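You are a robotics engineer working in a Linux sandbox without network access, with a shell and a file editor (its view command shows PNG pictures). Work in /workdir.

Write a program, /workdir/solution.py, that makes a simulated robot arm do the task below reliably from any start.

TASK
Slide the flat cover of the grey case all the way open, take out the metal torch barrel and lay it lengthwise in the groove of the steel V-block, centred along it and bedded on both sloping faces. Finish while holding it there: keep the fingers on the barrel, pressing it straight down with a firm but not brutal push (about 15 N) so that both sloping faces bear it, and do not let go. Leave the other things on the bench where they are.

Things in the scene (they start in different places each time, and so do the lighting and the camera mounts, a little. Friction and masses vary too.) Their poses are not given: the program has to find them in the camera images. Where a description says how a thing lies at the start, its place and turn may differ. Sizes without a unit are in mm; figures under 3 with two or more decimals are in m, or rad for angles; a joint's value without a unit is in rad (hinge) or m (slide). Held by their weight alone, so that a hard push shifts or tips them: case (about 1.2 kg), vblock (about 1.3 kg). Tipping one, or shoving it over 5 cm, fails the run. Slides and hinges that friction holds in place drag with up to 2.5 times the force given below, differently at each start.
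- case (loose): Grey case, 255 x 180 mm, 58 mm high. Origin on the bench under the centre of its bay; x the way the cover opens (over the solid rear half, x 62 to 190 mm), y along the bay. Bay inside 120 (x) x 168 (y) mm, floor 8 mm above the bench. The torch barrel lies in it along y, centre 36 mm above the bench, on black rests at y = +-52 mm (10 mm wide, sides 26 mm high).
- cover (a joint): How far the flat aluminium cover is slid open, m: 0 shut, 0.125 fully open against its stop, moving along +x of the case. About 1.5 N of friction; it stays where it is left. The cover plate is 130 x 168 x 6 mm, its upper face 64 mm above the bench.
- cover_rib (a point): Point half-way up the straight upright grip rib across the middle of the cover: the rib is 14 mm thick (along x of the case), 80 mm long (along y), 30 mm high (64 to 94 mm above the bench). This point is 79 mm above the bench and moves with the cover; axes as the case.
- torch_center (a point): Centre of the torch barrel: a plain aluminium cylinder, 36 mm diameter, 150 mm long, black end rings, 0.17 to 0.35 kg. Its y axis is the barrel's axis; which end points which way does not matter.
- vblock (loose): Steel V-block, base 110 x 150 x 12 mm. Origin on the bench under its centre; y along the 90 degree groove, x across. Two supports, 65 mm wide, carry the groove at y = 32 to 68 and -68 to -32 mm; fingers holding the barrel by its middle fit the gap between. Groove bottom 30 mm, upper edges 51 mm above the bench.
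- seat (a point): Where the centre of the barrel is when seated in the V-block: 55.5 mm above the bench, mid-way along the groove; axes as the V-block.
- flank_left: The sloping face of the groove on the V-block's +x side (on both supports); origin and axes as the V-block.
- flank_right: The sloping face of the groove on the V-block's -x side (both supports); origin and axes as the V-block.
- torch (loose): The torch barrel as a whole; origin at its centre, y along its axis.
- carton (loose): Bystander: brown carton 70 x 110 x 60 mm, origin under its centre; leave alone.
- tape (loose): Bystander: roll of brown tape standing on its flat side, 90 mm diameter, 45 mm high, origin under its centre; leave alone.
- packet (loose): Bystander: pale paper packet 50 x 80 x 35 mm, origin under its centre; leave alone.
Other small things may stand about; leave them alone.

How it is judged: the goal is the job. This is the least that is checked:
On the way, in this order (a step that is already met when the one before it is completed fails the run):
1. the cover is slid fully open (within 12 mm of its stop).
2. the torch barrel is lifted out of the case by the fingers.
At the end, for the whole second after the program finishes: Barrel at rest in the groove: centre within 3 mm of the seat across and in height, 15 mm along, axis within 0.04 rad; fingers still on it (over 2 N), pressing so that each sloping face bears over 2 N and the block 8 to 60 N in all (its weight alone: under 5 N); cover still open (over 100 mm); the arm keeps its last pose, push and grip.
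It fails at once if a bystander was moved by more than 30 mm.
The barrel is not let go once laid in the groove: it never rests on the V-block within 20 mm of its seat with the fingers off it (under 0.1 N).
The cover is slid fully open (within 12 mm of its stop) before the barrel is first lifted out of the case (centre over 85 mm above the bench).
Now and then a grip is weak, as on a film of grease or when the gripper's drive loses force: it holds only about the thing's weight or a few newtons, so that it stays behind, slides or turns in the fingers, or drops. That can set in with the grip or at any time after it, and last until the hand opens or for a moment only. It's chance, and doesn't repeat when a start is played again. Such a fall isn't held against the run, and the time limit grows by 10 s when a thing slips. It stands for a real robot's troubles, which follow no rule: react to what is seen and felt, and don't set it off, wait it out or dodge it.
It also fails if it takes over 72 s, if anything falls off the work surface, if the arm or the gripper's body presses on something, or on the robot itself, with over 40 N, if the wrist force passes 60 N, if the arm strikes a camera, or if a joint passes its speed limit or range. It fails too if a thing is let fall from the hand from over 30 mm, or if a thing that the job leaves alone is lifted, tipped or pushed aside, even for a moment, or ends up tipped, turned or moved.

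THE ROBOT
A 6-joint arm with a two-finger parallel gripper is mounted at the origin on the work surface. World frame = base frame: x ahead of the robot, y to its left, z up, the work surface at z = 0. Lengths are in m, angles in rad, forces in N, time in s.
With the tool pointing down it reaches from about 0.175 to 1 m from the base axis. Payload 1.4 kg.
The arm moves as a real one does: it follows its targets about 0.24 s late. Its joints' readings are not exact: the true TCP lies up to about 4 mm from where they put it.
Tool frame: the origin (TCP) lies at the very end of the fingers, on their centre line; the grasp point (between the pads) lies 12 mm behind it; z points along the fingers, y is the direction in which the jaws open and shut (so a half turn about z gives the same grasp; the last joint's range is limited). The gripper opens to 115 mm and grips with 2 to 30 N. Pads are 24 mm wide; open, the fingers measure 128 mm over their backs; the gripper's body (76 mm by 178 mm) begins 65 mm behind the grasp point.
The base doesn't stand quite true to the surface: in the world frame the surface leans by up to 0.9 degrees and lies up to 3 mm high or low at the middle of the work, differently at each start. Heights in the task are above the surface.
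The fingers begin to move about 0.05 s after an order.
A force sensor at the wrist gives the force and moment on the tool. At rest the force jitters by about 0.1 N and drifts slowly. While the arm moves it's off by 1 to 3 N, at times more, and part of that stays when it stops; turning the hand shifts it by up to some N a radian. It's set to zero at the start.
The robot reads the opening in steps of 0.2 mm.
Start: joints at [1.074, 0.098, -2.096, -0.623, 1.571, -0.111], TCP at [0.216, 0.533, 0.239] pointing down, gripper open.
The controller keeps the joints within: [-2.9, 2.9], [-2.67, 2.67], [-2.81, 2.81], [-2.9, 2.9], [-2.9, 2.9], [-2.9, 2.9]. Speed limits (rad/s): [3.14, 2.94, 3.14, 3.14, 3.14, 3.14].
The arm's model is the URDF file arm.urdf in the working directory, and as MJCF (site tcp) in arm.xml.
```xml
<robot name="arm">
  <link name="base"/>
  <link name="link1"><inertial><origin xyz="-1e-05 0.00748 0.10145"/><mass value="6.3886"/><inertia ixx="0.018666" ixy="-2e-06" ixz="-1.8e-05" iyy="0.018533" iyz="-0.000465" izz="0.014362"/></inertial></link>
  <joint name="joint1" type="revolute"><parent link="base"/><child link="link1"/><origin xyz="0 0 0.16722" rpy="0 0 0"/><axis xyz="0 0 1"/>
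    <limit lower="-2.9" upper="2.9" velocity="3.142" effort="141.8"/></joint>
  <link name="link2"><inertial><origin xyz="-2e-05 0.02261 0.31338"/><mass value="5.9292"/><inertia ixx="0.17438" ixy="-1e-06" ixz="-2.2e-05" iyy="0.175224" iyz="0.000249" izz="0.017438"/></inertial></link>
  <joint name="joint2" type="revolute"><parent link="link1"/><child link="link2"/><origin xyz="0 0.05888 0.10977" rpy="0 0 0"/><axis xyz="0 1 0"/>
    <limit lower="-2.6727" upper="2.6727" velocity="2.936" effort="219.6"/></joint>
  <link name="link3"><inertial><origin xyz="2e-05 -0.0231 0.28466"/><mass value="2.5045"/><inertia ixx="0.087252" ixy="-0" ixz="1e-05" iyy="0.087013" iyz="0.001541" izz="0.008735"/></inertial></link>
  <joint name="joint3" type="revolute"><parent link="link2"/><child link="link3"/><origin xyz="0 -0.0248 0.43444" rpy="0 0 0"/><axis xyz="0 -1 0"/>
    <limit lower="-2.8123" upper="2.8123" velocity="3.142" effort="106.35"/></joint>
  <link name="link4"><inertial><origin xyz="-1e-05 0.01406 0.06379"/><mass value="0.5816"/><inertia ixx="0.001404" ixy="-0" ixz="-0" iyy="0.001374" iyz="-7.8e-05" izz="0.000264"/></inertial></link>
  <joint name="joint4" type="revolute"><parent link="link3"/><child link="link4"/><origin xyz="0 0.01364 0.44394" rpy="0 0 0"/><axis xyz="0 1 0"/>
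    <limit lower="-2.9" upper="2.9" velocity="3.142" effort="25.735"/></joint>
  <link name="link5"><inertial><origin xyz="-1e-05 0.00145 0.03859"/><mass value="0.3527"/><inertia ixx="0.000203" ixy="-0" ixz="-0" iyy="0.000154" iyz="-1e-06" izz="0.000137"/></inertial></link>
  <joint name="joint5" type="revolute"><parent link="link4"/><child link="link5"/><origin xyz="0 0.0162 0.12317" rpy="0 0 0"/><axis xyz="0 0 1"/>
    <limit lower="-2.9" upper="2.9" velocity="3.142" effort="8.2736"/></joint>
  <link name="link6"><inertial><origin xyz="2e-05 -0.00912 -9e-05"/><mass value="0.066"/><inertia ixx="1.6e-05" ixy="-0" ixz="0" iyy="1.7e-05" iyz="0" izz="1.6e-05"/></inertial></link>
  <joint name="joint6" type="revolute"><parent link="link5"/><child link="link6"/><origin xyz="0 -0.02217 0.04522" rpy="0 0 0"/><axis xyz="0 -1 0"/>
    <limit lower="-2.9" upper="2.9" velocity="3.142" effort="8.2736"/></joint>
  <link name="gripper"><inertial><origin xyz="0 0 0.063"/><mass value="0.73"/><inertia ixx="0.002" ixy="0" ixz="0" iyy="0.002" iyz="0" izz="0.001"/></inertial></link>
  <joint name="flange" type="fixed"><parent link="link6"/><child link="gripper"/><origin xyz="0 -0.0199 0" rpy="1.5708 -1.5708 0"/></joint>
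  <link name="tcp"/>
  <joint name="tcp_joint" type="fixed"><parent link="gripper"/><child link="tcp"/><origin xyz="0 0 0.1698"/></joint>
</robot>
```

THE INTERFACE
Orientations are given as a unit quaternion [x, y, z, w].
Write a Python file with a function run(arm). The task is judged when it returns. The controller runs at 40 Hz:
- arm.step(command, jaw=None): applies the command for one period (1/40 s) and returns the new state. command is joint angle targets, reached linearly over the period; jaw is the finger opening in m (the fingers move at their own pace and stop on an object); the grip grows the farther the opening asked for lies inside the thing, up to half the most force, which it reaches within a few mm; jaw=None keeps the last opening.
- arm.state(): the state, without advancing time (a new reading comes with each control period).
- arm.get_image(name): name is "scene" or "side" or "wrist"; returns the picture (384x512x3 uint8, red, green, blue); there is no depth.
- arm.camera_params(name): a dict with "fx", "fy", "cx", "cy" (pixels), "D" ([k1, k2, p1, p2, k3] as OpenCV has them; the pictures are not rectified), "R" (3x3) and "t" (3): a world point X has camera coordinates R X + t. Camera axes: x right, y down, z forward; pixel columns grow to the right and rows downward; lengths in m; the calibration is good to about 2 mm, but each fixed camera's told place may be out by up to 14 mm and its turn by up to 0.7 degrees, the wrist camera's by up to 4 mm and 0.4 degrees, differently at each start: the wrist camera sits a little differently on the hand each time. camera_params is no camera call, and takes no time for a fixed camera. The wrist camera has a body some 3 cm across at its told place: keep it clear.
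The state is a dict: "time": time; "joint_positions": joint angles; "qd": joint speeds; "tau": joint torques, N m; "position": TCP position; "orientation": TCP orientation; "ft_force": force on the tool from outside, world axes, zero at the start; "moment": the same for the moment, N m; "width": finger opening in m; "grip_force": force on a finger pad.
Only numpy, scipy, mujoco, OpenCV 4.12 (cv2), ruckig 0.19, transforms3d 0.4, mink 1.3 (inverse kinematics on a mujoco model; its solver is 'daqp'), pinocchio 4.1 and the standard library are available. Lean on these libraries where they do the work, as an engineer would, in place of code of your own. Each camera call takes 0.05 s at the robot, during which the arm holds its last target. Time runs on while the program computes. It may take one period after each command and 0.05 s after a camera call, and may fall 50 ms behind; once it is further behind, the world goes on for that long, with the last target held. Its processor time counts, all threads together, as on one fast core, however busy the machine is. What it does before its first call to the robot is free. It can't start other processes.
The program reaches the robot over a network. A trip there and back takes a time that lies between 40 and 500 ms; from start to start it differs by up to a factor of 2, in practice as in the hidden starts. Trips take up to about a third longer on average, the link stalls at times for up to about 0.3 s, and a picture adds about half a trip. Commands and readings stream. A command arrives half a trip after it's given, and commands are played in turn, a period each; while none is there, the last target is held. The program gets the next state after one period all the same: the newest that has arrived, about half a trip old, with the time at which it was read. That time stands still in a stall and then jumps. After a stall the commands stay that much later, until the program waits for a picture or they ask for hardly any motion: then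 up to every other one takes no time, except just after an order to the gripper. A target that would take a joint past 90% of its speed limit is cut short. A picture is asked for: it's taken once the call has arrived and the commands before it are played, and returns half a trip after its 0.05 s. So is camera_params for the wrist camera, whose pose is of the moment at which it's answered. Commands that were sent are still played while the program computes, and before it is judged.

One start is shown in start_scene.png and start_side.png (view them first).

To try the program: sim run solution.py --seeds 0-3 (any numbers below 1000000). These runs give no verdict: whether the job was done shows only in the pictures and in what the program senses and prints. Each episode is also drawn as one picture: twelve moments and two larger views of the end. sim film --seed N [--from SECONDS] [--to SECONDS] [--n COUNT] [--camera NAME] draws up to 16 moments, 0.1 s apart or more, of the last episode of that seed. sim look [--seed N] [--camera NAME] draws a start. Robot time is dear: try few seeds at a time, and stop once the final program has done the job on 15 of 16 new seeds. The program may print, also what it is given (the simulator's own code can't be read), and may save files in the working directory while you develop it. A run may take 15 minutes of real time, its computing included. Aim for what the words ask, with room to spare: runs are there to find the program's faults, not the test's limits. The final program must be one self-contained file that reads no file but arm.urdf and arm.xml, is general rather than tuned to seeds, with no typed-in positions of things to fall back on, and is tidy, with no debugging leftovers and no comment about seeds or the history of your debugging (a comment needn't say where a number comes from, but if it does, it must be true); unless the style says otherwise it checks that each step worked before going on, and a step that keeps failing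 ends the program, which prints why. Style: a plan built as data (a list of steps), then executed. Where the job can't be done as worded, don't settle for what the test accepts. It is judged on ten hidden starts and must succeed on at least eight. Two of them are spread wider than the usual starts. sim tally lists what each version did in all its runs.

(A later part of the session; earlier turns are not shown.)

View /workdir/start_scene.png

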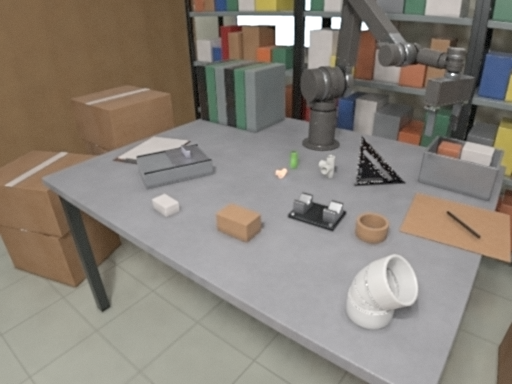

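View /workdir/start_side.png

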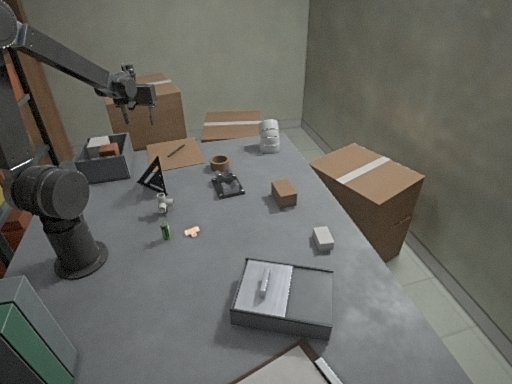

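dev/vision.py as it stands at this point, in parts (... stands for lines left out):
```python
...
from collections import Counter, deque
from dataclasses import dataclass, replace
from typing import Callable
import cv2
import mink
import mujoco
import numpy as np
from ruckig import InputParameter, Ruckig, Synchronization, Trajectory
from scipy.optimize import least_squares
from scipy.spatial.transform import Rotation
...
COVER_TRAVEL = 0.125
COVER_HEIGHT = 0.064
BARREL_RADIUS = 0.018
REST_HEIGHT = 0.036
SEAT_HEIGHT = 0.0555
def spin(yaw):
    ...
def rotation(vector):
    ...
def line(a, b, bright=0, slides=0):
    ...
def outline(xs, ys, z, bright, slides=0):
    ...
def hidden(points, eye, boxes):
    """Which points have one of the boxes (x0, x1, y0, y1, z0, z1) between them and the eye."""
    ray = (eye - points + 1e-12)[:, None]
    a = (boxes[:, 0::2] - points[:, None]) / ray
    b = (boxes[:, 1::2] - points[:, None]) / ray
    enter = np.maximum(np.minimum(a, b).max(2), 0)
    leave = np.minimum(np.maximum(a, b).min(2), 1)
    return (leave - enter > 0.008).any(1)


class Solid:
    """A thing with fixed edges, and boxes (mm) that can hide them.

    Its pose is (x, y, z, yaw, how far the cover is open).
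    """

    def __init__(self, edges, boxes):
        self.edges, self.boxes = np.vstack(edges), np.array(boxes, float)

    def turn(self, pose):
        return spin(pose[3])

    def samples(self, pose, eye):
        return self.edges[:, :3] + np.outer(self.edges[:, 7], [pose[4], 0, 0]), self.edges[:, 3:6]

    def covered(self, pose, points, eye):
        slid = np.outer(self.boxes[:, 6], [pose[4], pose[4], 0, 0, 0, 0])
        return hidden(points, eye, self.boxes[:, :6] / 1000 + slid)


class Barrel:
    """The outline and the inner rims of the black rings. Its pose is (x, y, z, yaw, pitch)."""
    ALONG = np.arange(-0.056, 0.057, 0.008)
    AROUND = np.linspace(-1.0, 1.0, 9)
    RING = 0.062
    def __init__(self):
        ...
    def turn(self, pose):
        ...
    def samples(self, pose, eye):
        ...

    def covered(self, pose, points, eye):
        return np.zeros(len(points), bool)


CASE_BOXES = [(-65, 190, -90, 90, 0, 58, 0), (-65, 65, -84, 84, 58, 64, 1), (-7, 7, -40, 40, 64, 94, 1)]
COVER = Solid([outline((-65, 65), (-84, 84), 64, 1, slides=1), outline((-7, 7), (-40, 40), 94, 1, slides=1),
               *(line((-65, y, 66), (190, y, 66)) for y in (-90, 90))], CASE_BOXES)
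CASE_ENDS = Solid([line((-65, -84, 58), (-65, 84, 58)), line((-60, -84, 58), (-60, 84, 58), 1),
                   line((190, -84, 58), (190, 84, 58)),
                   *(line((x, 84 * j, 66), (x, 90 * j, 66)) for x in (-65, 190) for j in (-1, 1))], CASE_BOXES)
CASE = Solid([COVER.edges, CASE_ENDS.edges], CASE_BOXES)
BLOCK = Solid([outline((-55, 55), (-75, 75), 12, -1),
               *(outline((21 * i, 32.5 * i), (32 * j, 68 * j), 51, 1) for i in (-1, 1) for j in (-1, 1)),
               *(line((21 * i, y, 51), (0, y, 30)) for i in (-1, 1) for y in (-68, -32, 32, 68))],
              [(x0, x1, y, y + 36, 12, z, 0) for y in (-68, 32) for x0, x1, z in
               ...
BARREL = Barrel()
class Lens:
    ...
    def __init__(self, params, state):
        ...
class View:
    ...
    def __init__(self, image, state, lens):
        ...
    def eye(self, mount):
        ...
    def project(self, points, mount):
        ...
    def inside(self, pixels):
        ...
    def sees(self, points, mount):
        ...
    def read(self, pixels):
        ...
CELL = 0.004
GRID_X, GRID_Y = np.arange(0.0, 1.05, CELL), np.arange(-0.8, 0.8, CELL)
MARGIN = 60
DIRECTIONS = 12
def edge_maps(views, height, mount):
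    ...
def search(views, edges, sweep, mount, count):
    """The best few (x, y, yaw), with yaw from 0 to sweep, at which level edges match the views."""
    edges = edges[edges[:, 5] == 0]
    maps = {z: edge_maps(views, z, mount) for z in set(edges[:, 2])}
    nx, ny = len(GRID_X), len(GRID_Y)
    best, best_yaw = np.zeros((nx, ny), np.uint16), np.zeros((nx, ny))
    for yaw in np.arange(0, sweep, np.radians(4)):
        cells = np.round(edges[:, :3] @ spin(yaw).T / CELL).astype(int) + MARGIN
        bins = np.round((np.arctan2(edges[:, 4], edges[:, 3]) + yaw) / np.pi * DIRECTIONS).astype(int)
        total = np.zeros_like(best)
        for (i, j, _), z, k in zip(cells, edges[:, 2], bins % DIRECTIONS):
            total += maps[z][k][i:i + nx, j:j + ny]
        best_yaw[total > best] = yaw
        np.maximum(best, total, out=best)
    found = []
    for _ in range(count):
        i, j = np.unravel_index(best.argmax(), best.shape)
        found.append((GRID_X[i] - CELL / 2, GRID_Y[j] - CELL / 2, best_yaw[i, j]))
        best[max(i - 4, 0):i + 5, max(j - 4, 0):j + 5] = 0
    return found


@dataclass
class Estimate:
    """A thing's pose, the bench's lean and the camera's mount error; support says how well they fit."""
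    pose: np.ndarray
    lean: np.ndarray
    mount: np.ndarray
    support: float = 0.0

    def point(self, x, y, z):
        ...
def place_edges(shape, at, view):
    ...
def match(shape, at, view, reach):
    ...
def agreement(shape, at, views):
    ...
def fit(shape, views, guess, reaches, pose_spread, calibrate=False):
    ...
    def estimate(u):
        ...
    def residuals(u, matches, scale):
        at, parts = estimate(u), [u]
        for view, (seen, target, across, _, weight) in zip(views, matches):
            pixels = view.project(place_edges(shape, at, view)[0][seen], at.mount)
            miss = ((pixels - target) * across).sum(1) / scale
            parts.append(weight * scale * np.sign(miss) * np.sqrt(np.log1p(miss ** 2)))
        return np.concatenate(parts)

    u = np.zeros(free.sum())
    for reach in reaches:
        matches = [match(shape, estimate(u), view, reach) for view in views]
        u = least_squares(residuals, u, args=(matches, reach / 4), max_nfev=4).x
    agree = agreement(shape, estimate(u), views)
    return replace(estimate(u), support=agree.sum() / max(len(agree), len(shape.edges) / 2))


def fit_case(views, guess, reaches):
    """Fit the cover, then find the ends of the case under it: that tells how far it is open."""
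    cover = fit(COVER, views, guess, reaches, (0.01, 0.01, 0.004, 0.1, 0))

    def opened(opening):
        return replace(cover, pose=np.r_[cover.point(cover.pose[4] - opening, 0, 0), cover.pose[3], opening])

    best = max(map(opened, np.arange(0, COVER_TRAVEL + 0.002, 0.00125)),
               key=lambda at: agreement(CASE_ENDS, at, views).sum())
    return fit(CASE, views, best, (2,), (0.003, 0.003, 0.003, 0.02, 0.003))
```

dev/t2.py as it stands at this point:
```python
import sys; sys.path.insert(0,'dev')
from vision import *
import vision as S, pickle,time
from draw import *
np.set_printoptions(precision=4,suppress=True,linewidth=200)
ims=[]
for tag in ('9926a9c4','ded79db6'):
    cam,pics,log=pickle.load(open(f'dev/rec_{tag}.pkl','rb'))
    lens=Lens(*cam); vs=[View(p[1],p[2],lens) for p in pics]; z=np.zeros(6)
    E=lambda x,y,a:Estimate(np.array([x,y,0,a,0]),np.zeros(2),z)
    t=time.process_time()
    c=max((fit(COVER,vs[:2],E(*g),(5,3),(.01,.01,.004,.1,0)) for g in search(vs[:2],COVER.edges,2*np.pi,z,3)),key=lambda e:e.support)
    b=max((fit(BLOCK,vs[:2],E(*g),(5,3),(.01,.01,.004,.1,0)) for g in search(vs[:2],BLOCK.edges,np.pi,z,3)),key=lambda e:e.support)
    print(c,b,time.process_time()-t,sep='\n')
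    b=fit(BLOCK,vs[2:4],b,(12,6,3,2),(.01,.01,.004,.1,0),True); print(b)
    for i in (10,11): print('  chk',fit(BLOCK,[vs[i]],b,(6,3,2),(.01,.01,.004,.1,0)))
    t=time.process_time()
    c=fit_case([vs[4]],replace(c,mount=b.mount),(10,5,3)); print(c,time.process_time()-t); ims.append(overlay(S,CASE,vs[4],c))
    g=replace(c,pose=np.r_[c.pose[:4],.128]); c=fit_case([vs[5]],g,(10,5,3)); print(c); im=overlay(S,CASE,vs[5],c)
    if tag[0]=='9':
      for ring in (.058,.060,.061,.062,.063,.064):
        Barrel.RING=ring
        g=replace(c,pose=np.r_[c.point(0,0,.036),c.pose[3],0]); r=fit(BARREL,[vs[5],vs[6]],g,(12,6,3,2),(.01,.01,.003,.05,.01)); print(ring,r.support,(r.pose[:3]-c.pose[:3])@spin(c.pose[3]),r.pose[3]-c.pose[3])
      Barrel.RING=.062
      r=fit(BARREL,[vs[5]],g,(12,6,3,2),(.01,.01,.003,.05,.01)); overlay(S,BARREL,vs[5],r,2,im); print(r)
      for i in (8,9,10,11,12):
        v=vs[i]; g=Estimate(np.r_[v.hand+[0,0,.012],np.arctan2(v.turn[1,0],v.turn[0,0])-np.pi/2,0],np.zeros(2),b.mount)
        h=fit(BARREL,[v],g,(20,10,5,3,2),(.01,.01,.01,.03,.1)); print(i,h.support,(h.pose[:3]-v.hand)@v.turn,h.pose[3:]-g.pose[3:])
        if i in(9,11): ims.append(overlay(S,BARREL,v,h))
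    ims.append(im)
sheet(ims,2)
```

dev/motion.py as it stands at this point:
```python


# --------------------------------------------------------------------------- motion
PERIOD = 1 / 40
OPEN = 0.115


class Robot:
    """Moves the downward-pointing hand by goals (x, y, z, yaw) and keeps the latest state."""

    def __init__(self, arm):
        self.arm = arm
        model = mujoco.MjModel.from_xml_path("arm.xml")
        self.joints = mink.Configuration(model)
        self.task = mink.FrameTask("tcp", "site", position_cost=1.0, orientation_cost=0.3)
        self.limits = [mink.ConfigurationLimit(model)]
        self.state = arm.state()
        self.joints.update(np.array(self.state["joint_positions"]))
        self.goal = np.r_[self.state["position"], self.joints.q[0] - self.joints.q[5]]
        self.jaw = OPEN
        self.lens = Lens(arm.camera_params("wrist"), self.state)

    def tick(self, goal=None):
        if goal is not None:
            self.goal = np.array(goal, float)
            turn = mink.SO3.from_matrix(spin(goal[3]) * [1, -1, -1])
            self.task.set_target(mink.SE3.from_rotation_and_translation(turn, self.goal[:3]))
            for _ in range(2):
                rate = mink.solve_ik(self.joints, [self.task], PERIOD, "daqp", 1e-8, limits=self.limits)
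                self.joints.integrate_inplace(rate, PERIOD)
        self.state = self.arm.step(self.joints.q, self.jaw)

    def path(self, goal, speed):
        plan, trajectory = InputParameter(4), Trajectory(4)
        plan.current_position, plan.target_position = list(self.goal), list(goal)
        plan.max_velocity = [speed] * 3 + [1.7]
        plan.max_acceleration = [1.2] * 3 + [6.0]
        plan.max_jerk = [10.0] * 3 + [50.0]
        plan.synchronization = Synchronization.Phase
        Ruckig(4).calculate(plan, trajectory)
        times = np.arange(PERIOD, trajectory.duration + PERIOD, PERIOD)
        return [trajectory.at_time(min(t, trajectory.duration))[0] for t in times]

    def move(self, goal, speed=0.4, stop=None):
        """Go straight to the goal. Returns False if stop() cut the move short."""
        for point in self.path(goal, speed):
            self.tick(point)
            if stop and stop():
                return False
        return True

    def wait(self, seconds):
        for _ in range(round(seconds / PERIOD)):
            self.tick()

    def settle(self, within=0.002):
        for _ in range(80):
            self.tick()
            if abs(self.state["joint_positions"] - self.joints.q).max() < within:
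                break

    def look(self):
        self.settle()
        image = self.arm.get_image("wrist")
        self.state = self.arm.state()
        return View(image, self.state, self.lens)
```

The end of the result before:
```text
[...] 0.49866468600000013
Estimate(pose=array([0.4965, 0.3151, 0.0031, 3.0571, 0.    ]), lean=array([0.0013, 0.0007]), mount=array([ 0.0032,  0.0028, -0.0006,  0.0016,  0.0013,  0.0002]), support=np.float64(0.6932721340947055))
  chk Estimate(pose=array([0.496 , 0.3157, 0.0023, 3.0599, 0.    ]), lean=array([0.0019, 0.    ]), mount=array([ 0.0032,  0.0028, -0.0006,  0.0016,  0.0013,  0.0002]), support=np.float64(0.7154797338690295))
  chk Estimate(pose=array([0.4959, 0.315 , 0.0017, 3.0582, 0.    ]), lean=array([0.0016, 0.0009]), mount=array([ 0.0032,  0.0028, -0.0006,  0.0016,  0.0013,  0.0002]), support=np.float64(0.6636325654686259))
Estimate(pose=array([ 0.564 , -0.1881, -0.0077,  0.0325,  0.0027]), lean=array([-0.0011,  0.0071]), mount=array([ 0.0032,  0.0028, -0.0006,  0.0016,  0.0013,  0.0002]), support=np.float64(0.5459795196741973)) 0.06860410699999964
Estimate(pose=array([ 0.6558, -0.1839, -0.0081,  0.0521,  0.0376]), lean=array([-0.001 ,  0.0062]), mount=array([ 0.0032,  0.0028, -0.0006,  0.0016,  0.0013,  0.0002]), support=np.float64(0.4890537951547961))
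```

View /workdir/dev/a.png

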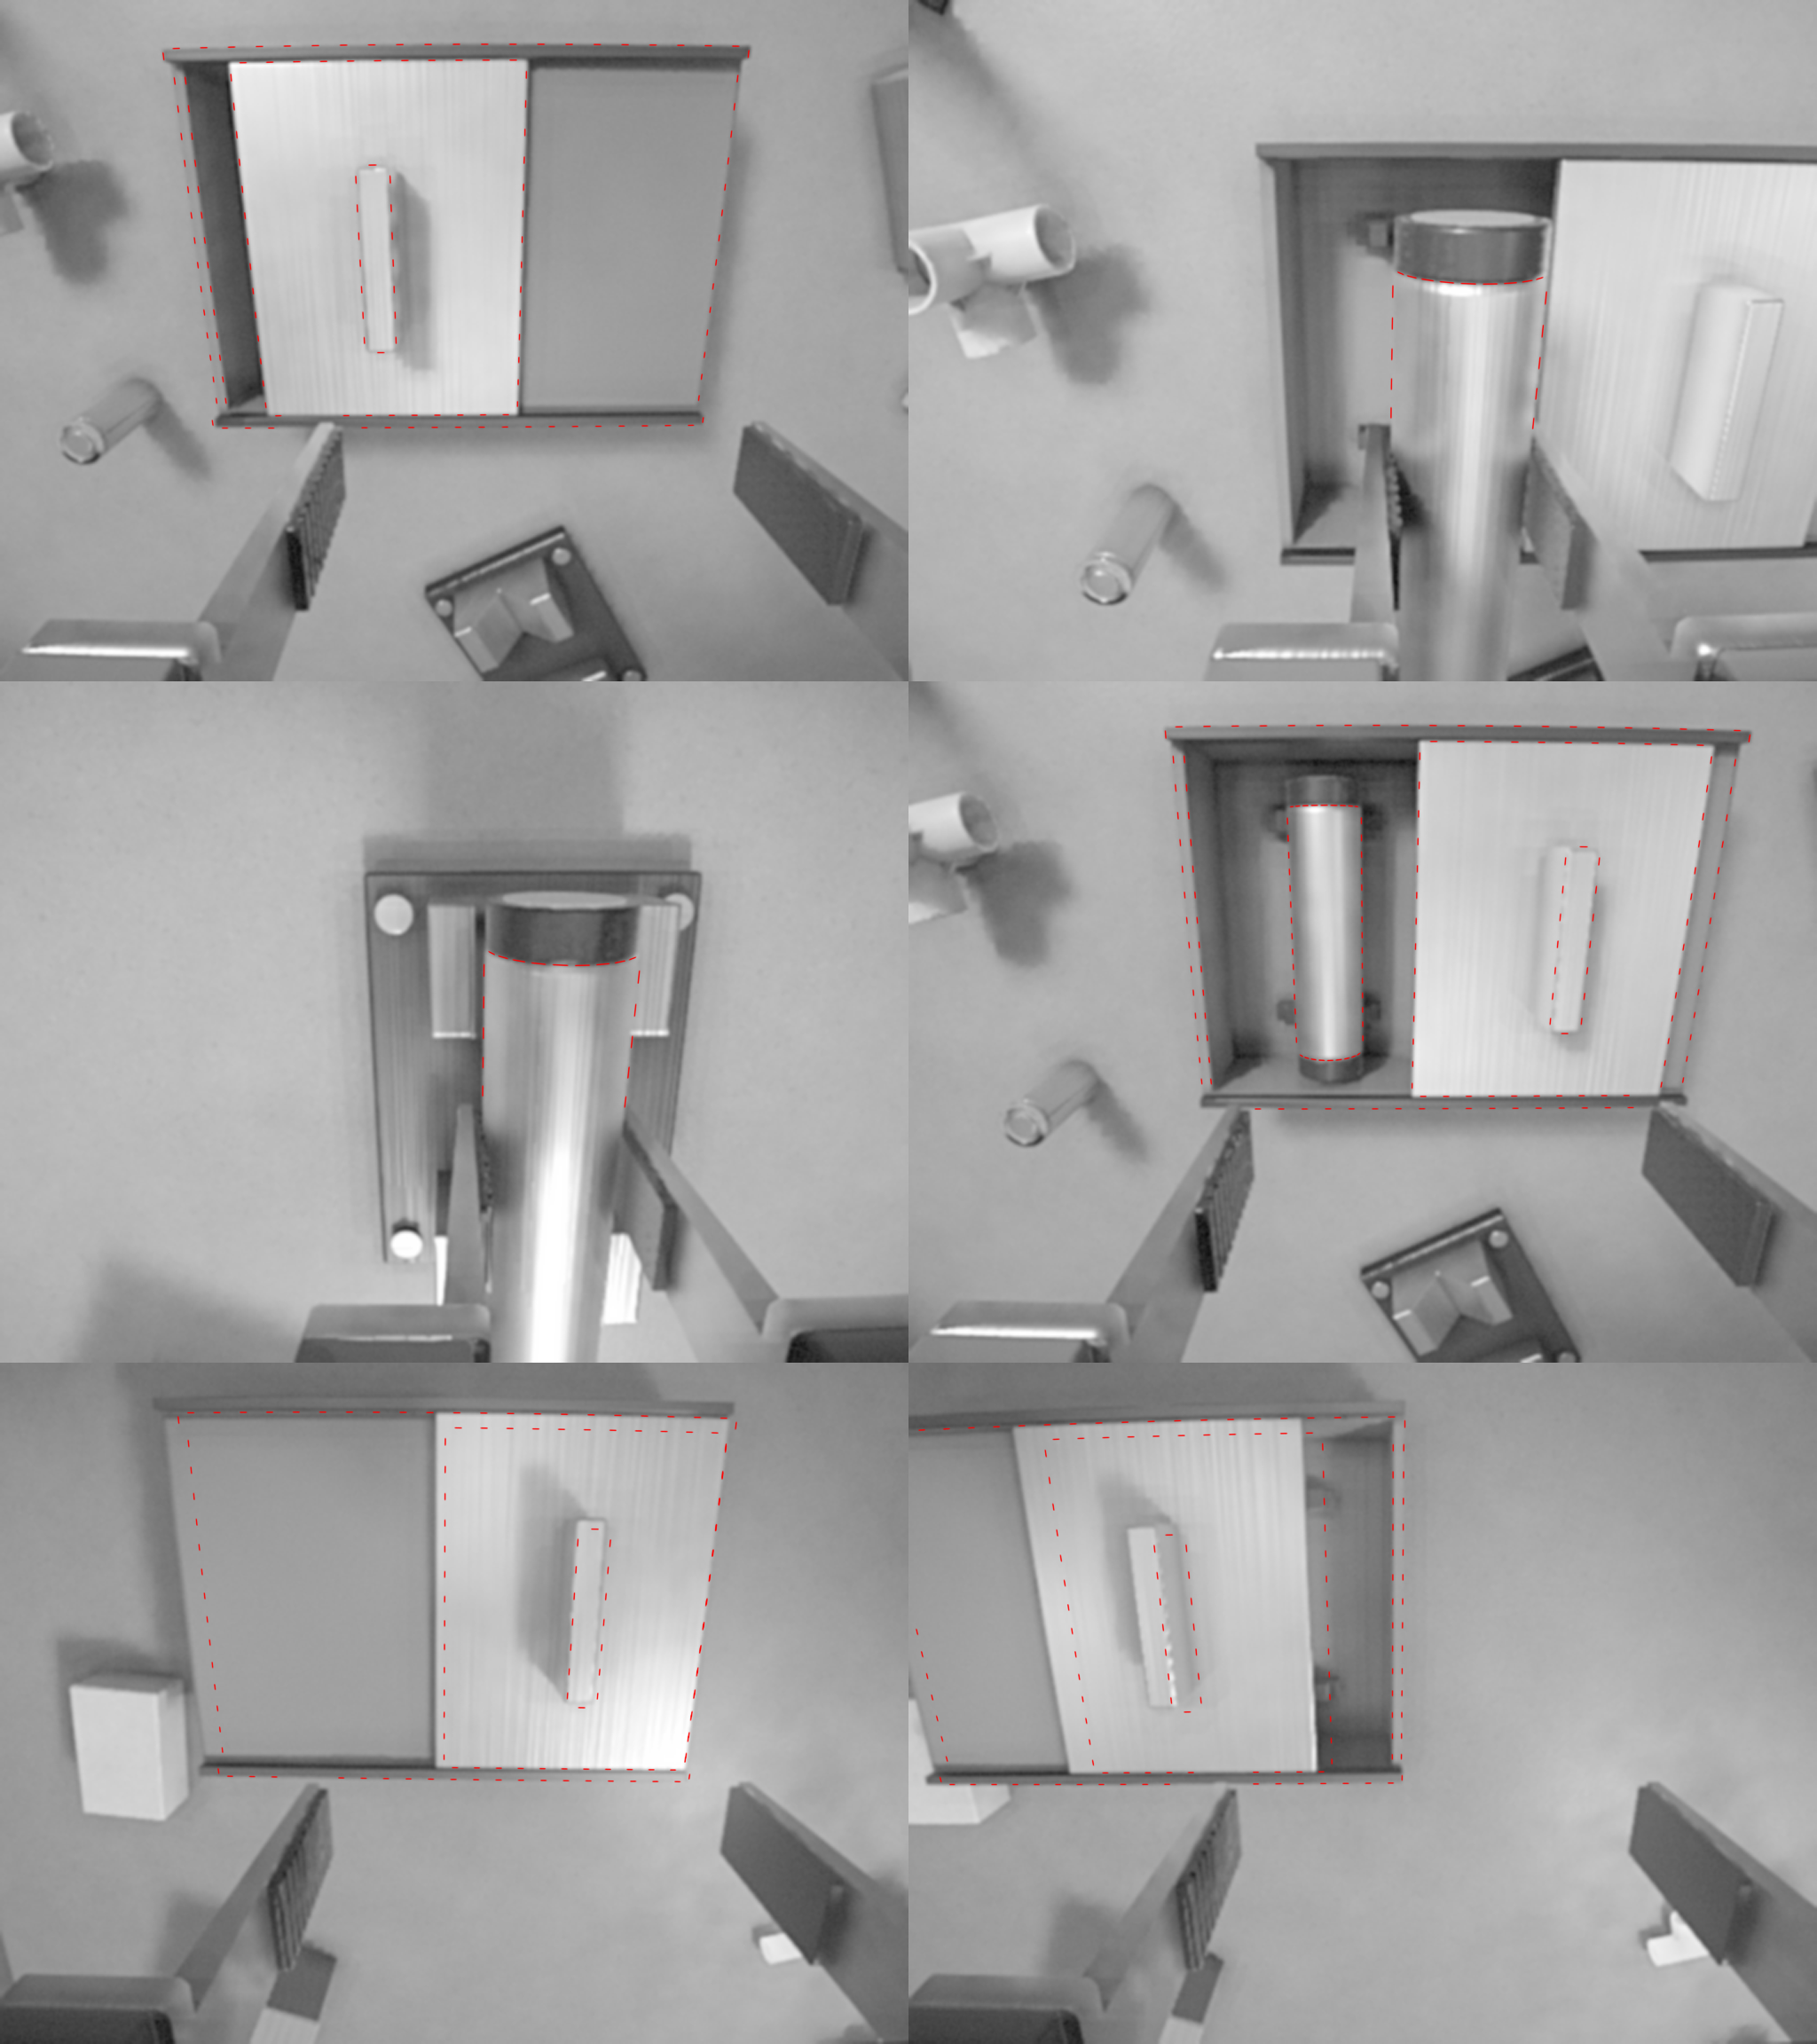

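```bash
cd /workdir; python - <<'E'
s=open('dev/vision.py').read()
s=s.replace("RING = 0.062","RING = 0.063")
s=s.replace("*(line((-65, y, 66), (190, y, 66)) for y in (-90, 90))], CASE_BOXES)","*(line((-65, 90 * j, 65), (190, 90 * j, 65), j) for j in (-1, 1))], CASE_BOXES)")
s=s.replace("(x, 84 * j, 66), (x, 90 * j, 66)","(x, 84 * j, 65), (x, 90 * j, 65)")
s=s.replace('''def fit_case(views, guess, reaches):
    """Fit the cover, then find the ends of the case under it: that tells how far it is open."""
    cover = fit(COVER, views, guess, reaches, (0.01, 0.01, 0.004, 0.1, 0))
''','''def best(estimates):
    return max(estimates, key=lambda at: at.support)


def fit_around(shape, views, guess, spread=ON_BENCH):
    """Fit from the guess and from starts beside it, lest the fit settle on a neighbouring edge."""
    shifts = [(0, 0), (0.006, 0.006), (0.006, -0.006), (-0.006, 0.006), (-0.006, -0.006)]
    return best(fit(shape, views, replace(guess, pose=np.r_[guess.point(x, y, 0), guess.pose[3:]]),
                    (10, 6, 3), spread) for x, y in shifts)


def fit_case(views, guess):
    """Fit the cover, then find the ends of the case under it: that tells how far it is open."""
    cover = fit_around(COVER, views, guess)
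''')
s=s.replace("    best = max(map(opened","    case = max(map(opened").replace("fit(CASE, views, best,","fit(CASE, views, case,")
s=s.replace("best, best_yaw = np.zeros","score, best_yaw = np.zeros").replace("np.zeros_like(best)","np.zeros_like(score)").replace("[total > best]","[total > score]").replace("np.maximum(best, total, out=best)","np.maximum(score, total, out=score)").replace("best.argmax(), best.shape","score.argmax(), score.shape").replace("        best[max(i","        score[max(i")
s=s.replace('''@dataclass
class Estimate:''','''ON_BENCH = (0.01, 0.01, 0.005, 0.1, 0)


@dataclass
class Estimate:''')
s=s.replace("args=(matches, reach / 4)","args=(matches, reach / 3)")
open('dev/vision.py','w').write(s)
t=open('dev/t2.py').read().replace(",(10,5,3))",")").replace("Barrel.RING=.062","Barrel.RING=.063").replace("(.058,.060,.061,.062,.063,.064)","(.063,)")
open('dev/t2.py','w').write(t)
E
OPENBLAS_NUM_THREADS=1 python dev/t2.py | cut -c1-230
cat > dev/motion.py <<'E'


# ------------------------------------------------------------------------------- motion
PERIOD = 1 / 40
WIDE_OPEN = 0.115
WRIST_RANGE = 2.5
YIELD_RATE = np.array([0.0003, 0.0003, 0.00019, 0.04])  # m/s per N, rad/s per N m


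class Robot:
    """Moves the downward-pointing hand by goals (x, y, z, yaw) and keeps the latest readings."""

    def __init__(self, arm):
        self.arm = arm
        model = mujoco.MjModel.from_xml_path("arm.xml")
        self.joints = mink.Configuration(model)
        self.task = mink.FrameTask("tcp", "site", position_cost=1.0, orientation_cost=0.3)
        self.limits = [mink.ConfigurationLimit(model)]
        self.state = arm.state()
        self.joints.update(np.array(self.state["joint_positions"]))
        self.goal = np.r_[self.state["position"], self.joints.q[0] - self.joints.q[5]]
        self.jaw = WIDE_OPEN
        self.loads = deque(maxlen=40)
        self.zero = np.zeros(4)
        self.fresh = True
        self.lens = Lens(arm.camera_params("wrist"), self.state)

    @property
    def position(self):
        return np.array(self.state["position"])

    def tick(self, goal=None):
        """One control period, towards a new goal or holding the last."""
        if goal is not None:
            self.goal = np.array(goal, float)
            turn = mink.SO3.from_matrix(spin(self.goal[3]) * [1, -1, -1])
            self.task.set_target(mink.SE3.from_rotation_and_translation(turn, self.goal[:3]))
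            for _ in range(2):
                rate = mink.solve_ik(self.joints, [self.task], PERIOD, "daqp", 1e-8, limits=self.limits)
                self.joints.integrate_inplace(rate, PERIOD)
        last = self.state["time"]
        self.state = self.arm.step(self.joints.q, self.jaw)
        self.fresh = self.state["time"] > last
        self.loads.append(np.r_[self.state["ft_force"], self.state["moment"][2]])

    def wait(self, seconds):
        for _ in range(round(seconds / PERIOD)):
            self.tick()

    def wait_until(self, done, seconds):
        for _ in range(round(seconds / PERIOD)):
            self.tick()
            if self.fresh and done():
                return True
        return False

    def settle(self, within=0.002):
        self.wait_until(lambda: abs(self.state["joint_positions"] - self.joints.q).max() < within, 2.0)

    def path(self, goal, speed):
        order, trajectory = InputParameter(4), Trajectory(4)
        order.current_position, order.target_position = list(self.goal), list(goal)
        order.max_velocity = [speed] * 3 + [1.8]
        order.max_acceleration = [1.2] * 3 + [6.0]
        order.max_jerk = [10.0] * 3 + [50.0]
        order.synchronization = Synchronization.Phase
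        Ruckig(4).calculate(order, trajectory)
        times = np.arange(PERIOD, trajectory.duration + PERIOD, PERIOD)
        return [np.array(trajectory.at_time(min(t, trajectory.duration))[0]) for t in times]

    def move(self, goal, speed=0.4, stop=lambda: False):
        """Go straight to the goal. Returns False if stop() cut the move short."""
        for point in self.path(goal, speed):
            self.tick(point)
            if stop():
                return False
        return True

    def move_height(self, z, speed=0.25, stop=lambda: False):
        return self.move(np.r_[self.goal[:2], z, self.goal[3]], speed, stop)

    def set_jaw(self, width):
        """Order an opening and wait until the fingers have reached it or are stopped."""
        self.jaw = width
        closing = width < self.state["width"]
        self.wait_until(lambda: abs(self.state["width"] - width) < 0.001
                        or closing and self.state["grip_force"] > 10, 1.0)

    def tare(self):
        self.wait(0.15)
        self.zero += self.load(6)

    def load(self, periods=2):
        """Mean force on the hand and moment about the vertical, since the last tare."""
        return np.mean(list(self.loads)[-periods:], 0) - self.zero

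    def yielding(self, push):
        """The change of goal, in one period, that leads to a purely vertical push of this size."""
        return YIELD_RATE * (self.load() - [0, 0, push, 0]) * PERIOD * self.fresh

    def touch_down(self, floor, force, speed=0.007):
        """Sink slowly until the force is felt; False if the floor height is reached first."""
        def felt():
            return self.load()[2] > force
        return not self.move_height(floor, speed, felt) or self.wait_until(felt, 0.4)

    def look(self):
        self.settle()
        image = self.arm.get_image("wrist")
        self.state = self.arm.state()
        return View(image, self.state, self.lens)

    def yaw_along(self, at):
        """The hand yaw, nearest the present one, at which the jaws shut across the thing's y axis."""
        bearing = np.arctan2(at.pose[1], at.pose[0])
        offsets = (at.pose[3] + np.pi / 2 - bearing) % np.pi - np.array([0, np.pi])
        return min(bearing + offsets[abs(offsets) < WRIST_RANGE], key=lambda yaw: abs(yaw - self.goal[3]))

    def look_at(self, point, yaw, height):
        """Take a picture in which the point lies below the camera, clear of the fingers."""
        beside = spin(yaw) @ [self.lens.place[0] - 0.035, -self.lens.place[1], 0]
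        self.move(np.r_[(point - beside)[:2], height, yaw])
        return self.look()
E
cat > dev/job.py <<'E'


# ------------------------------------------------------------------------------- the job
VIEW_HEIGHT = 0.19
CARRY_HEIGHT = 0.12
GRIP_DEPTH = 0.018  # of the barrel's axis behind the fingertips
SQUEEZE = 0.024  # opening asked for to grip the barrel
COVER_PUSH = 12.0
SEAT_LOAD = 15.0 + 2.5  # the push and a middling barrel's weight
SWEEPS = [[(0.58, 0.2), (0.58, -0.2)], [(0.45, -0.35), (0.7, 0.0), (0.45, 0.35)]]
SWEEP_HEIGHT = 0.45


class Fault(Exception):
    """A step did not work."""


def require(condition, complaint):
    if not condition:
        raise Fault(complaint)


class Job:
    """What is known about the scene, and the steps that act on it."""

    def __init__(self, arm):
        self.robot = Robot(arm)
        self.mount = np.zeros(6)
        self.case = self.block = self.barrel = None
        self.in_hand = None
        self.sweep_views = []
        self.sweeps = 0

    def guess(self, x, y, z, yaw):
        return Estimate(np.array([x, y, z, yaw, 0]), np.zeros(2), self.mount)

    def rise(self, height):
        if self.robot.goal[2] < height:
            self.robot.move_height(height)

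    def survey(self):
        robot = self.robot
        self.rise(0.28)
        for x, y in SWEEPS[self.sweeps % len(SWEEPS)]:
            robot.move((x, y, SWEEP_HEIGHT, 0))
            self.sweep_views.append(robot.look())
        self.sweeps += 1
        self.case, self.block = (
            best(fit(shape, self.sweep_views, self.guess(x, y, 0, yaw), (5, 3), ON_BENCH)
                 for x, y, yaw in search(self.sweep_views, shape.edges, sweep, self.mount, 3))
            for shape, sweep in ((COVER, 2 * np.pi), (BLOCK, np.pi)))
        DBG('survey', self.case, self.block)
        require(self.case.support > 0.4, "the case is not in sight")
        require(self.block.support > 0.35, "the V-block is not in sight")

    def measure_block(self):
        """Two pictures with the hand turned about, which also show how the camera really sits."""
        robot, centre = self.robot, self.block.pose[:3]
        bearing, yaw = np.arctan2(centre[1], centre[0]), robot.yaw_along(self.block)
        opposite = bearing + np.clip(yaw - bearing - np.copysign(np.pi, yaw - bearing), -WRIST_RANGE, WRIST_RANGE)
        views = [robot.look_at(centre, turn, VIEW_HEIGHT) for turn in (yaw, opposite)]
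        rough = fit_around(BLOCK, views[:1], self.block)
        block = best(fit(BLOCK, views, at, (12, 6, 3, 2), ON_BENCH, calibrate=True) for at in (rough, self.block))
        DBG('block', block)
        require(block.support > 0.45, "the V-block does not match its model")
        self.block, self.mount = block, block.mount

    def measure_case(self):
        self.rise(VIEW_HEIGHT - 0.06)
        view = self.robot.look_at(self.case.point(0.055, 0, 0), self.robot.yaw_along(self.case), VIEW_HEIGHT)
        case = fit_case([view], replace(self.case, mount=self.mount))
        DBG('case', case)
        require(case.support > 0.45, "the case does not match its model")
        self.case, self.case_view = case, view

    def slide_cover(self):
        """Bear down on the cover astride its rib: the case alone would slide as easily as the cover."""
        robot, case = self.robot, self.case
        yaw, forward = robot.yaw_along(case), np.r_[spin(case.pose[3])[:, 0], 0]
        start, stop = (np.r_[case.point(x, 0, COVER_HEIGHT), yaw] for x in (case.pose[4], COVER_TRAVEL))
        robot.jaw = 0.04
        robot.move(start + [0, 0, 0.05, 0])
        robot.move_height(start[2] + 0.005, 0.12)
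        robot.settle(0.004)
        robot.set_jaw(0.015)
        robot.tare()
        try:
            require(robot.touch_down(start[2] - 0.008, 3.0), "the cover is not where it was seen")
            DBG('touch', robot.position - start[:3], robot.state['time'])
            drags = [0.0]

            def slide(distance, speed, most):
                path = robot.path(robot.goal + forward * ((stop - robot.goal) @ forward + distance), speed)
                for point in path:
                    robot.tick(np.r_[point[:2], robot.goal[2] + robot.yielding(COVER_PUSH)[2], yaw])
                    drags.append(-robot.load(4) @ forward)
                    if drags[-1] > most:
                        return False
                return True

            robot.wait(0.2)
            require(slide(-0.004, 0.06, 12.0), "the cover jams")
            slide(0.004, 0.008, np.median(drags[-20:]) + 2.0)
            robot.wait(0.3)
            DBG('slid', np.round(drags[::8], 1), (robot.position - stop[:3]) @ forward[:3], robot.load(), robot.state['time'])
        finally:
            reached = (robot.position - case.pose[:3]) @ forward[:3]
            self.case = replace(case, pose=np.r_[case.pose[:4], reached])
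            robot.move_height(robot.goal[2] + 0.008)
            robot.jaw = 0.03
            robot.move_height(CARRY_HEIGHT)
            robot.jaw = WIDE_OPEN

    def confirm_open(self):
        self.measure_case()
        require(self.case.pose[4] > COVER_TRAVEL - 0.004, f"the cover is open only {self.case.pose[4]:.3f} m")

    def find_barrel(self):
        guess = replace(self.case, pose=np.r_[self.case.point(0, 0, REST_HEIGHT), self.case.pose[3], 0])
        self.barrel = fit_around(BARREL, [self.case_view], guess, (0.01, 0.01, 0.002, 0.05, 0.01))
        DBG('barrel', self.barrel, (self.barrel.pose[:3] - self.case.pose[:3]) @ spin(self.case.pose[3]))
        require(self.barrel.support > 0.5, "the barrel is not in sight")

    def grip_barrel(self):
        robot, centre = self.robot, self.barrel.pose[:3]
        robot.jaw = 0.06
        robot.move(np.r_[centre[:2], CARRY_HEIGHT, robot.yaw_along(self.barrel)])
        robot.move_height(centre[2] - GRIP_DEPTH, 0.15)
        robot.settle(0.003)
        robot.tare()
        robot.set_jaw(SQUEEZE)
        DBG('grip', robot.load(), robot.state['width'], robot.state['grip_force'], robot.state['time'])
        require(self.holding(), "the fingers did not close firmly on the barrel")
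        require(robot.touch_down(robot.goal[2] - 0.006, 9.0), "the barrel slides in the fingers")
        DBG('proof', robot.load(), robot.goal[2] - centre[2], robot.state['time'])

    def holding(self):
        state = self.robot.state
        return abs(state["width"] - 2 * BARREL_RADIUS) < 0.003 and state["grip_force"] > 8

    def lift_barrel(self):
        self.robot.move_height(CARRY_HEIGHT, 0.15)
        require(self.holding(), "the barrel slipped")

    def carry_barrel(self):
        robot = self.robot
        robot.move(np.r_[self.block.pose[:2], CARRY_HEIGHT, robot.yaw_along(self.block)], 0.3)
        view = robot.look()
        require(self.holding(), "the barrel slipped")
        guess = self.guess(*view.hand + [0, 0, GRIP_DEPTH], robot.goal[3] - np.pi / 2)
        seen = fit_around(BARREL, [view], guess, (0.01, 0.01, 0.01, 0.02, 0.1))
        block = fit(BLOCK, [view], self.block, (6, 3, 2), ON_BENCH)
        self.in_hand = seen.pose[:3] - view.hand
        DBG('held', self.in_hand @ spin(robot.goal[3]), seen.pose[3:] - guess.pose[3:], seen.support, block, robot.state['time'])
        if block.support > 0.45:
            self.block = block

    def lay_barrel(self):
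        robot = self.robot
        self.seated = self.block.point(0, 0, SEAT_HEIGHT) - np.r_[self.in_hand[:2], GRIP_DEPTH]
        robot.move(np.r_[self.seated + [0, 0, 0.007], robot.yaw_along(self.block)], 0.12)
        robot.settle(0.003)
        robot.tare()
        require(robot.touch_down(self.seated[2] - 0.007, 1.5), "the groove is not where it was seen")
        DBG('laid', robot.position - self.seated, robot.load(), robot.state['time'])

    def press_barrel(self):
        robot = self.robot
        calm = 0
        for _ in range(round(10 / PERIOD)):
            error = abs(robot.load(6) - [0, 0, SEAT_LOAD, 0])
            good = np.all(error < np.array([0.8, 0.8, 0.8, 0.06]) * (2 if calm else 1))
            calm = calm + robot.fresh if good else 0
            robot.tick(None if calm else robot.goal + robot.yielding(SEAT_LOAD))
            require(robot.position[2] > self.seated[2] - 0.008, "the fingers slide down the barrel")
            if calm > 30:
                DBG('pressed', (robot.position - self.seated) @ spin(robot.goal[3]), robot.load(10), robot.state['grip_force'], robot.state['time'])
                return
        raise Fault("the push does not settle")


def run(arm):
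    job = Job(arm)
    for step in (job.survey, job.measure_block, job.measure_case, job.slide_cover, job.confirm_open, job.find_barrel,
                 job.grip_barrel, job.lift_barrel, job.carry_barrel, job.lay_barrel, job.press_barrel):
        try:
            step()
        except Fault as f:
            print('FAULT', f, job.robot.state['time'])
            job.robot.wait(1.5); job.robot.look()
            return
    job.robot.look()
    EXTRA(job)
E
cat > dev/dbg.py <<'E'

np.set_printoptions(precision=4,suppress=True,linewidth=250)
def DBG(*a): print(*[(f"{x.pose} lean{x.lean} m{x.mount} s={x.support:.2f}" if isinstance(x,Estimate) else round(float(x),4) if isinstance(x,float) else x) for x in a])
def EXTRA(job): pass
E
cat > dev/extra.py <<'E'
def EXTRA(job):
    r=job.robot
    for _ in range(80): r.tick(r.goal+r.yielding(2.5))
    for w in (.030,.033,.034,.035,.0353,.0356,.0358,.0360,.0362,.0365,.036,.0357,.035):
        r.jaw=w; r.wait(.35); print(w,r.state['width'],round(r.state['grip_force'],2),r.load(4))
E
cat dev/vision.py dev/motion.py dev/job.py dev/dbg.py dev/extra.py dev/rec.py > dev/x.py; sim run dev/x.py --seeds 1-2
```

```text
Estimate(pose=array([0.4694, 0.0907, 0.0006, 6.0236, 0.    ]), lean=array([0.0006, 0.0039]), mount=array([0., 0., 0., 0., 0., 0.]), support=np.float64(0.5988485141664375))
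Estimate(pose=array([ 0.4879, -0.2116, -0.0012,  0.2255,  0.    ]), lean=array([-0.0008, -0.0004]), mount=array([0., 0., 0., 0., 0., 0.]), support=np.float64(0.6635043909274612))
0.480087091
Estimate(pose=array([ 0.4901, -0.213 ,  0.0006,  0.2346,  0.    ]), lean=array([-0.0003, -0.0011]), mount=array([0.0035, 0.0001, 0.0007, 0.0013, 0.0012, 0.0004]), support=np.float64(0.8158050318107641))
  chk Estimate(pose=array([ 0.4897, -0.2133,  0.0004,  0.2342,  0.    ]), lean=array([-0.0004, -0.0011]), mount=array([0.0035, 0.0001, 0.0007, 0.0013, 0.0012, 0.0004]), support=np.float64(0.576064773513702))
  chk Estimate(pose=array([ 0.4888, -0.2131, -0.0006,  0.2331,  0.    ]), lean=array([-0.0004, -0.0029]), mount=array([0.0035, 0.0001, 0.0007, 0.0013, 0.0012, 0.0004]), support=np.float64(0.707203481177624))
Estimate(pose=array([0.447 , 0.0963, 0.0041, 6.027 , 0.0279]), lean=array([0.0034, 0.0033]), mount=array([0.0035, 0.0001, 0.0007, 0.0013, 0.0012, 0.0004]), support=np.float64(0.7630206750334119)) 0.12340984499999985
Estimate(pose=array([0.4679, 0.0916, 0.0043, 6.024 , 0.1097]), lean=array([0.0042, 0.0019]), mount=array([0.0035, 0.0001, 0.0007, 0.0013, 0.0012, 0.0004]), support=np.float64(0.7453704813411475))
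0.063 0.8883322929220191 [ 0.0012 -0.0047  0.0362] 0.0016876537938514957
Estimate(pose=array([ 0.4679,  0.0866,  0.0416,  6.0269, -0.0001]), lean=array([0.0042, 0.0019]), mount=array([0.0035, 0.0001, 0.0007, 0.0013, 0.0012, 0.0004]), support=np.float64(0.9048198654282861))
8 0.697178405872669 [-0.0041  0.0014 -0.0124] [0.0082 0.0348]
9 0.5828958074676341 [-0.0046  0.0013 -0.0124] [0.0032 0.0177]
10 0.6913946708238115 [-0.0037  0.0007 -0.0116] [0.0018 0.0524]
11 0.6835265573294356 [-0.0031  0.0009 -0.0128] [0.0066 0.0623]
12 0.730482459610663 [-0.0037  0.001  -0.0125] [0.0071 0.0326]
Estimate(pose=array([ 0.5679, -0.188 , -0.0048,  0.0416,  0.    ]), lean=array([-0.0017,  0.0027]), mount=array([0., 0., 0., 0., 0., 0.]), support=np.float64(0.6623952991152128))
Estimate(pose=array([0.4954, 0.3184, 0.0051, 3.0542, 0.    ]), lean=array([0.0007, 0.0004]), mount=array([0., 0., 0., 0., 0., 0.]), support=np.float64(0.5597441873384535))
0.425401162
Estimate(pose=array([0.4965, 0.3151, 0.0032, 3.0573, 0.    ]), lean=array([0.0016, 0.001 ]), mount=array([ 0.0032,  0.0028, -0.0007,  0.0016,  0.0013,  0.0002]), support=np.float64(0.6964810081367625))
  chk Estimate(pose=array([0.4961, 0.3157, 0.0025, 3.0593, 0.    ]), lean=array([0.0023, 0.0005]), mount=array([ 0.0032,  0.0028, -0.0007,  0.0016,  0.0013,  0.0002]), support=np.float64(0.7169180955919897))
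  chk Estimate(pose=array([0.496 , 0.3151, 0.0023, 3.0567, 0.    ]), lean=array([0.0021, 0.0012]), mount=array([ 0.0032,  0.0028, -0.0007,  0.0016,  0.0013,  0.0002]), support=np.float64(0.6598009180080467))
Estimate(pose=array([ 0.4464, -0.1934, -0.0033,  0.0329,  0.1221]), lean=array([-0.002 ,  0.0051]), mount=array([ 0.0032,  0.0028, -0.0007,  0.0016,  0.0013,  0.0002]), support=np.float64(0.4989078616605457)) 0.11185382399999977
Estimate(pose=array([ 0.5356, -0.1974, -0.0052,  0.0675,  0.0401]), lean=array([-0.002 ,  0.0053]), mount=array([ 0.0032,  0.0028, -0.0007,  0.0016,  0.0013,  0.0002]), support=np.float64(0.18420720735276144))
seed 1: ran (23.82 s, 0.76 s of it while the program computed)
  peaks (forces smoothed over 0.04 s; joint_speed as a share of its limit): {'wrist_N': 22.04, 'joint_speed': 0.6}
  printed:
    survey [ 0.5677 -0.1879 -0.0052  0.041   0.    ] lean[-0.0016  0.0024] m[0. 0. 0. 0. 0. 0.] s=0.67 [0.4951 0.3185 0.0042 3.054  0.    ] lean[0.0008 0.0004] m[0. 0. 0. 0. 0. 0.] s=0.54
    block [0.4966 0.3153 0.0024 3.0558 0.    ] lean[0.0018 0.0015] m[ 0.0028  0.0029 -0.      0.0019  0.0014  0.0003] s=0.70
    case [ 0.4466 -0.1934 -0.0041  0.0328  0.1219] lean[-0.0017  0.005 ] m[ 0.0028  0.0029 -0.      0.0019  0.0014  0.0003] s=0.48
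    touch [ 0.0019 -0.0001  0.0072] 16.1667
    slid [0.  6.1 6.2 6.3 6.3 6.2 6.1] 0.0066 [-6.0638  4.2434 12.6274 -0.0712] 17.8833
    case [ 0.5702 -0.1925  0.0031  0.0359  0.0074] lean[-0.0022  0.0039] m[ 0.0028  0.0029 -0.      0.0019  0.0014  0.0003] s=0.74
    FAULT the cover is open only 0.007 m 20.7
    REC 19faaa5c
seed 2: ran (28.69 s, 0.88 s of it while the program computed)
  peaks (forces smoothed over 0.04 s; joint_speed as a share of its limit): {'wrist_N': 16.03, 'joint_speed': 0.61}
  printed:
    survey [ 0.5113  0.2573 -0.0051 -0.0299  0.    ] lean[0.0027 0.0028] m[0. 0. 0. 0. 0. 0.] s=0.64 [ 0.4457 -0.1814 -0.0081  2.6969  0.    ] lean[-0.0001  0.0001] m[0. 0. 0. 0. 0. 0.] s=0.70
    block [ 0.4507 -0.1802 -0.0047  2.6975  0.    ] lean[-0.0001 -0.0002] m[ 0.004  -0.0006  0.      0.0024 -0.0003 -0.0001] s=0.81
    case [ 0.4964  0.2596  0.0016 -0.0195  0.019 ] lean[0.0052 0.0005] m[ 0.004  -0.0006  0.      0.0024 -0.0003 -0.0001] s=0.71
    touch [0.0001 0.     0.001 ] 15.725
    slid [0.  3.5 3.5 3.5 3.9 3.9 3.4 3.6 3.6 3.7 3.9 3.2 3.1] 0.002 [-6.3046 -0.9438 13.5566  0.0333] 18.8
    case [ 0.499   0.2603  0.0023 -0.0187  0.1241] lean[ 0.0067 -0.0001] m[ 0.004  -0.0006  0.      0.0024 -0.0003 -0.0001] s=0.70
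    barrel [ 0.4985  0.2564  0.0388 -0.02    0.0001] lean[ 0.0068 -0.0001] m[ 0.004  -0.0006  0.      0.0024 -0.0003 -0.0001] s=0.86 [-0.0004 -0.004   0.0365]
    grip [-2.0477  0.1281  0.0925  0.0035] 0.0357 15.0 24.3833
    FAULT the barrel slides in the fingers 25.7083
    REC f48f36b1
seed 1 drawn, picture: /workdir/pics/film_5_1.png
seed 2 drawn, picture: /workdir/pics/film_5_2.png
2 run
```

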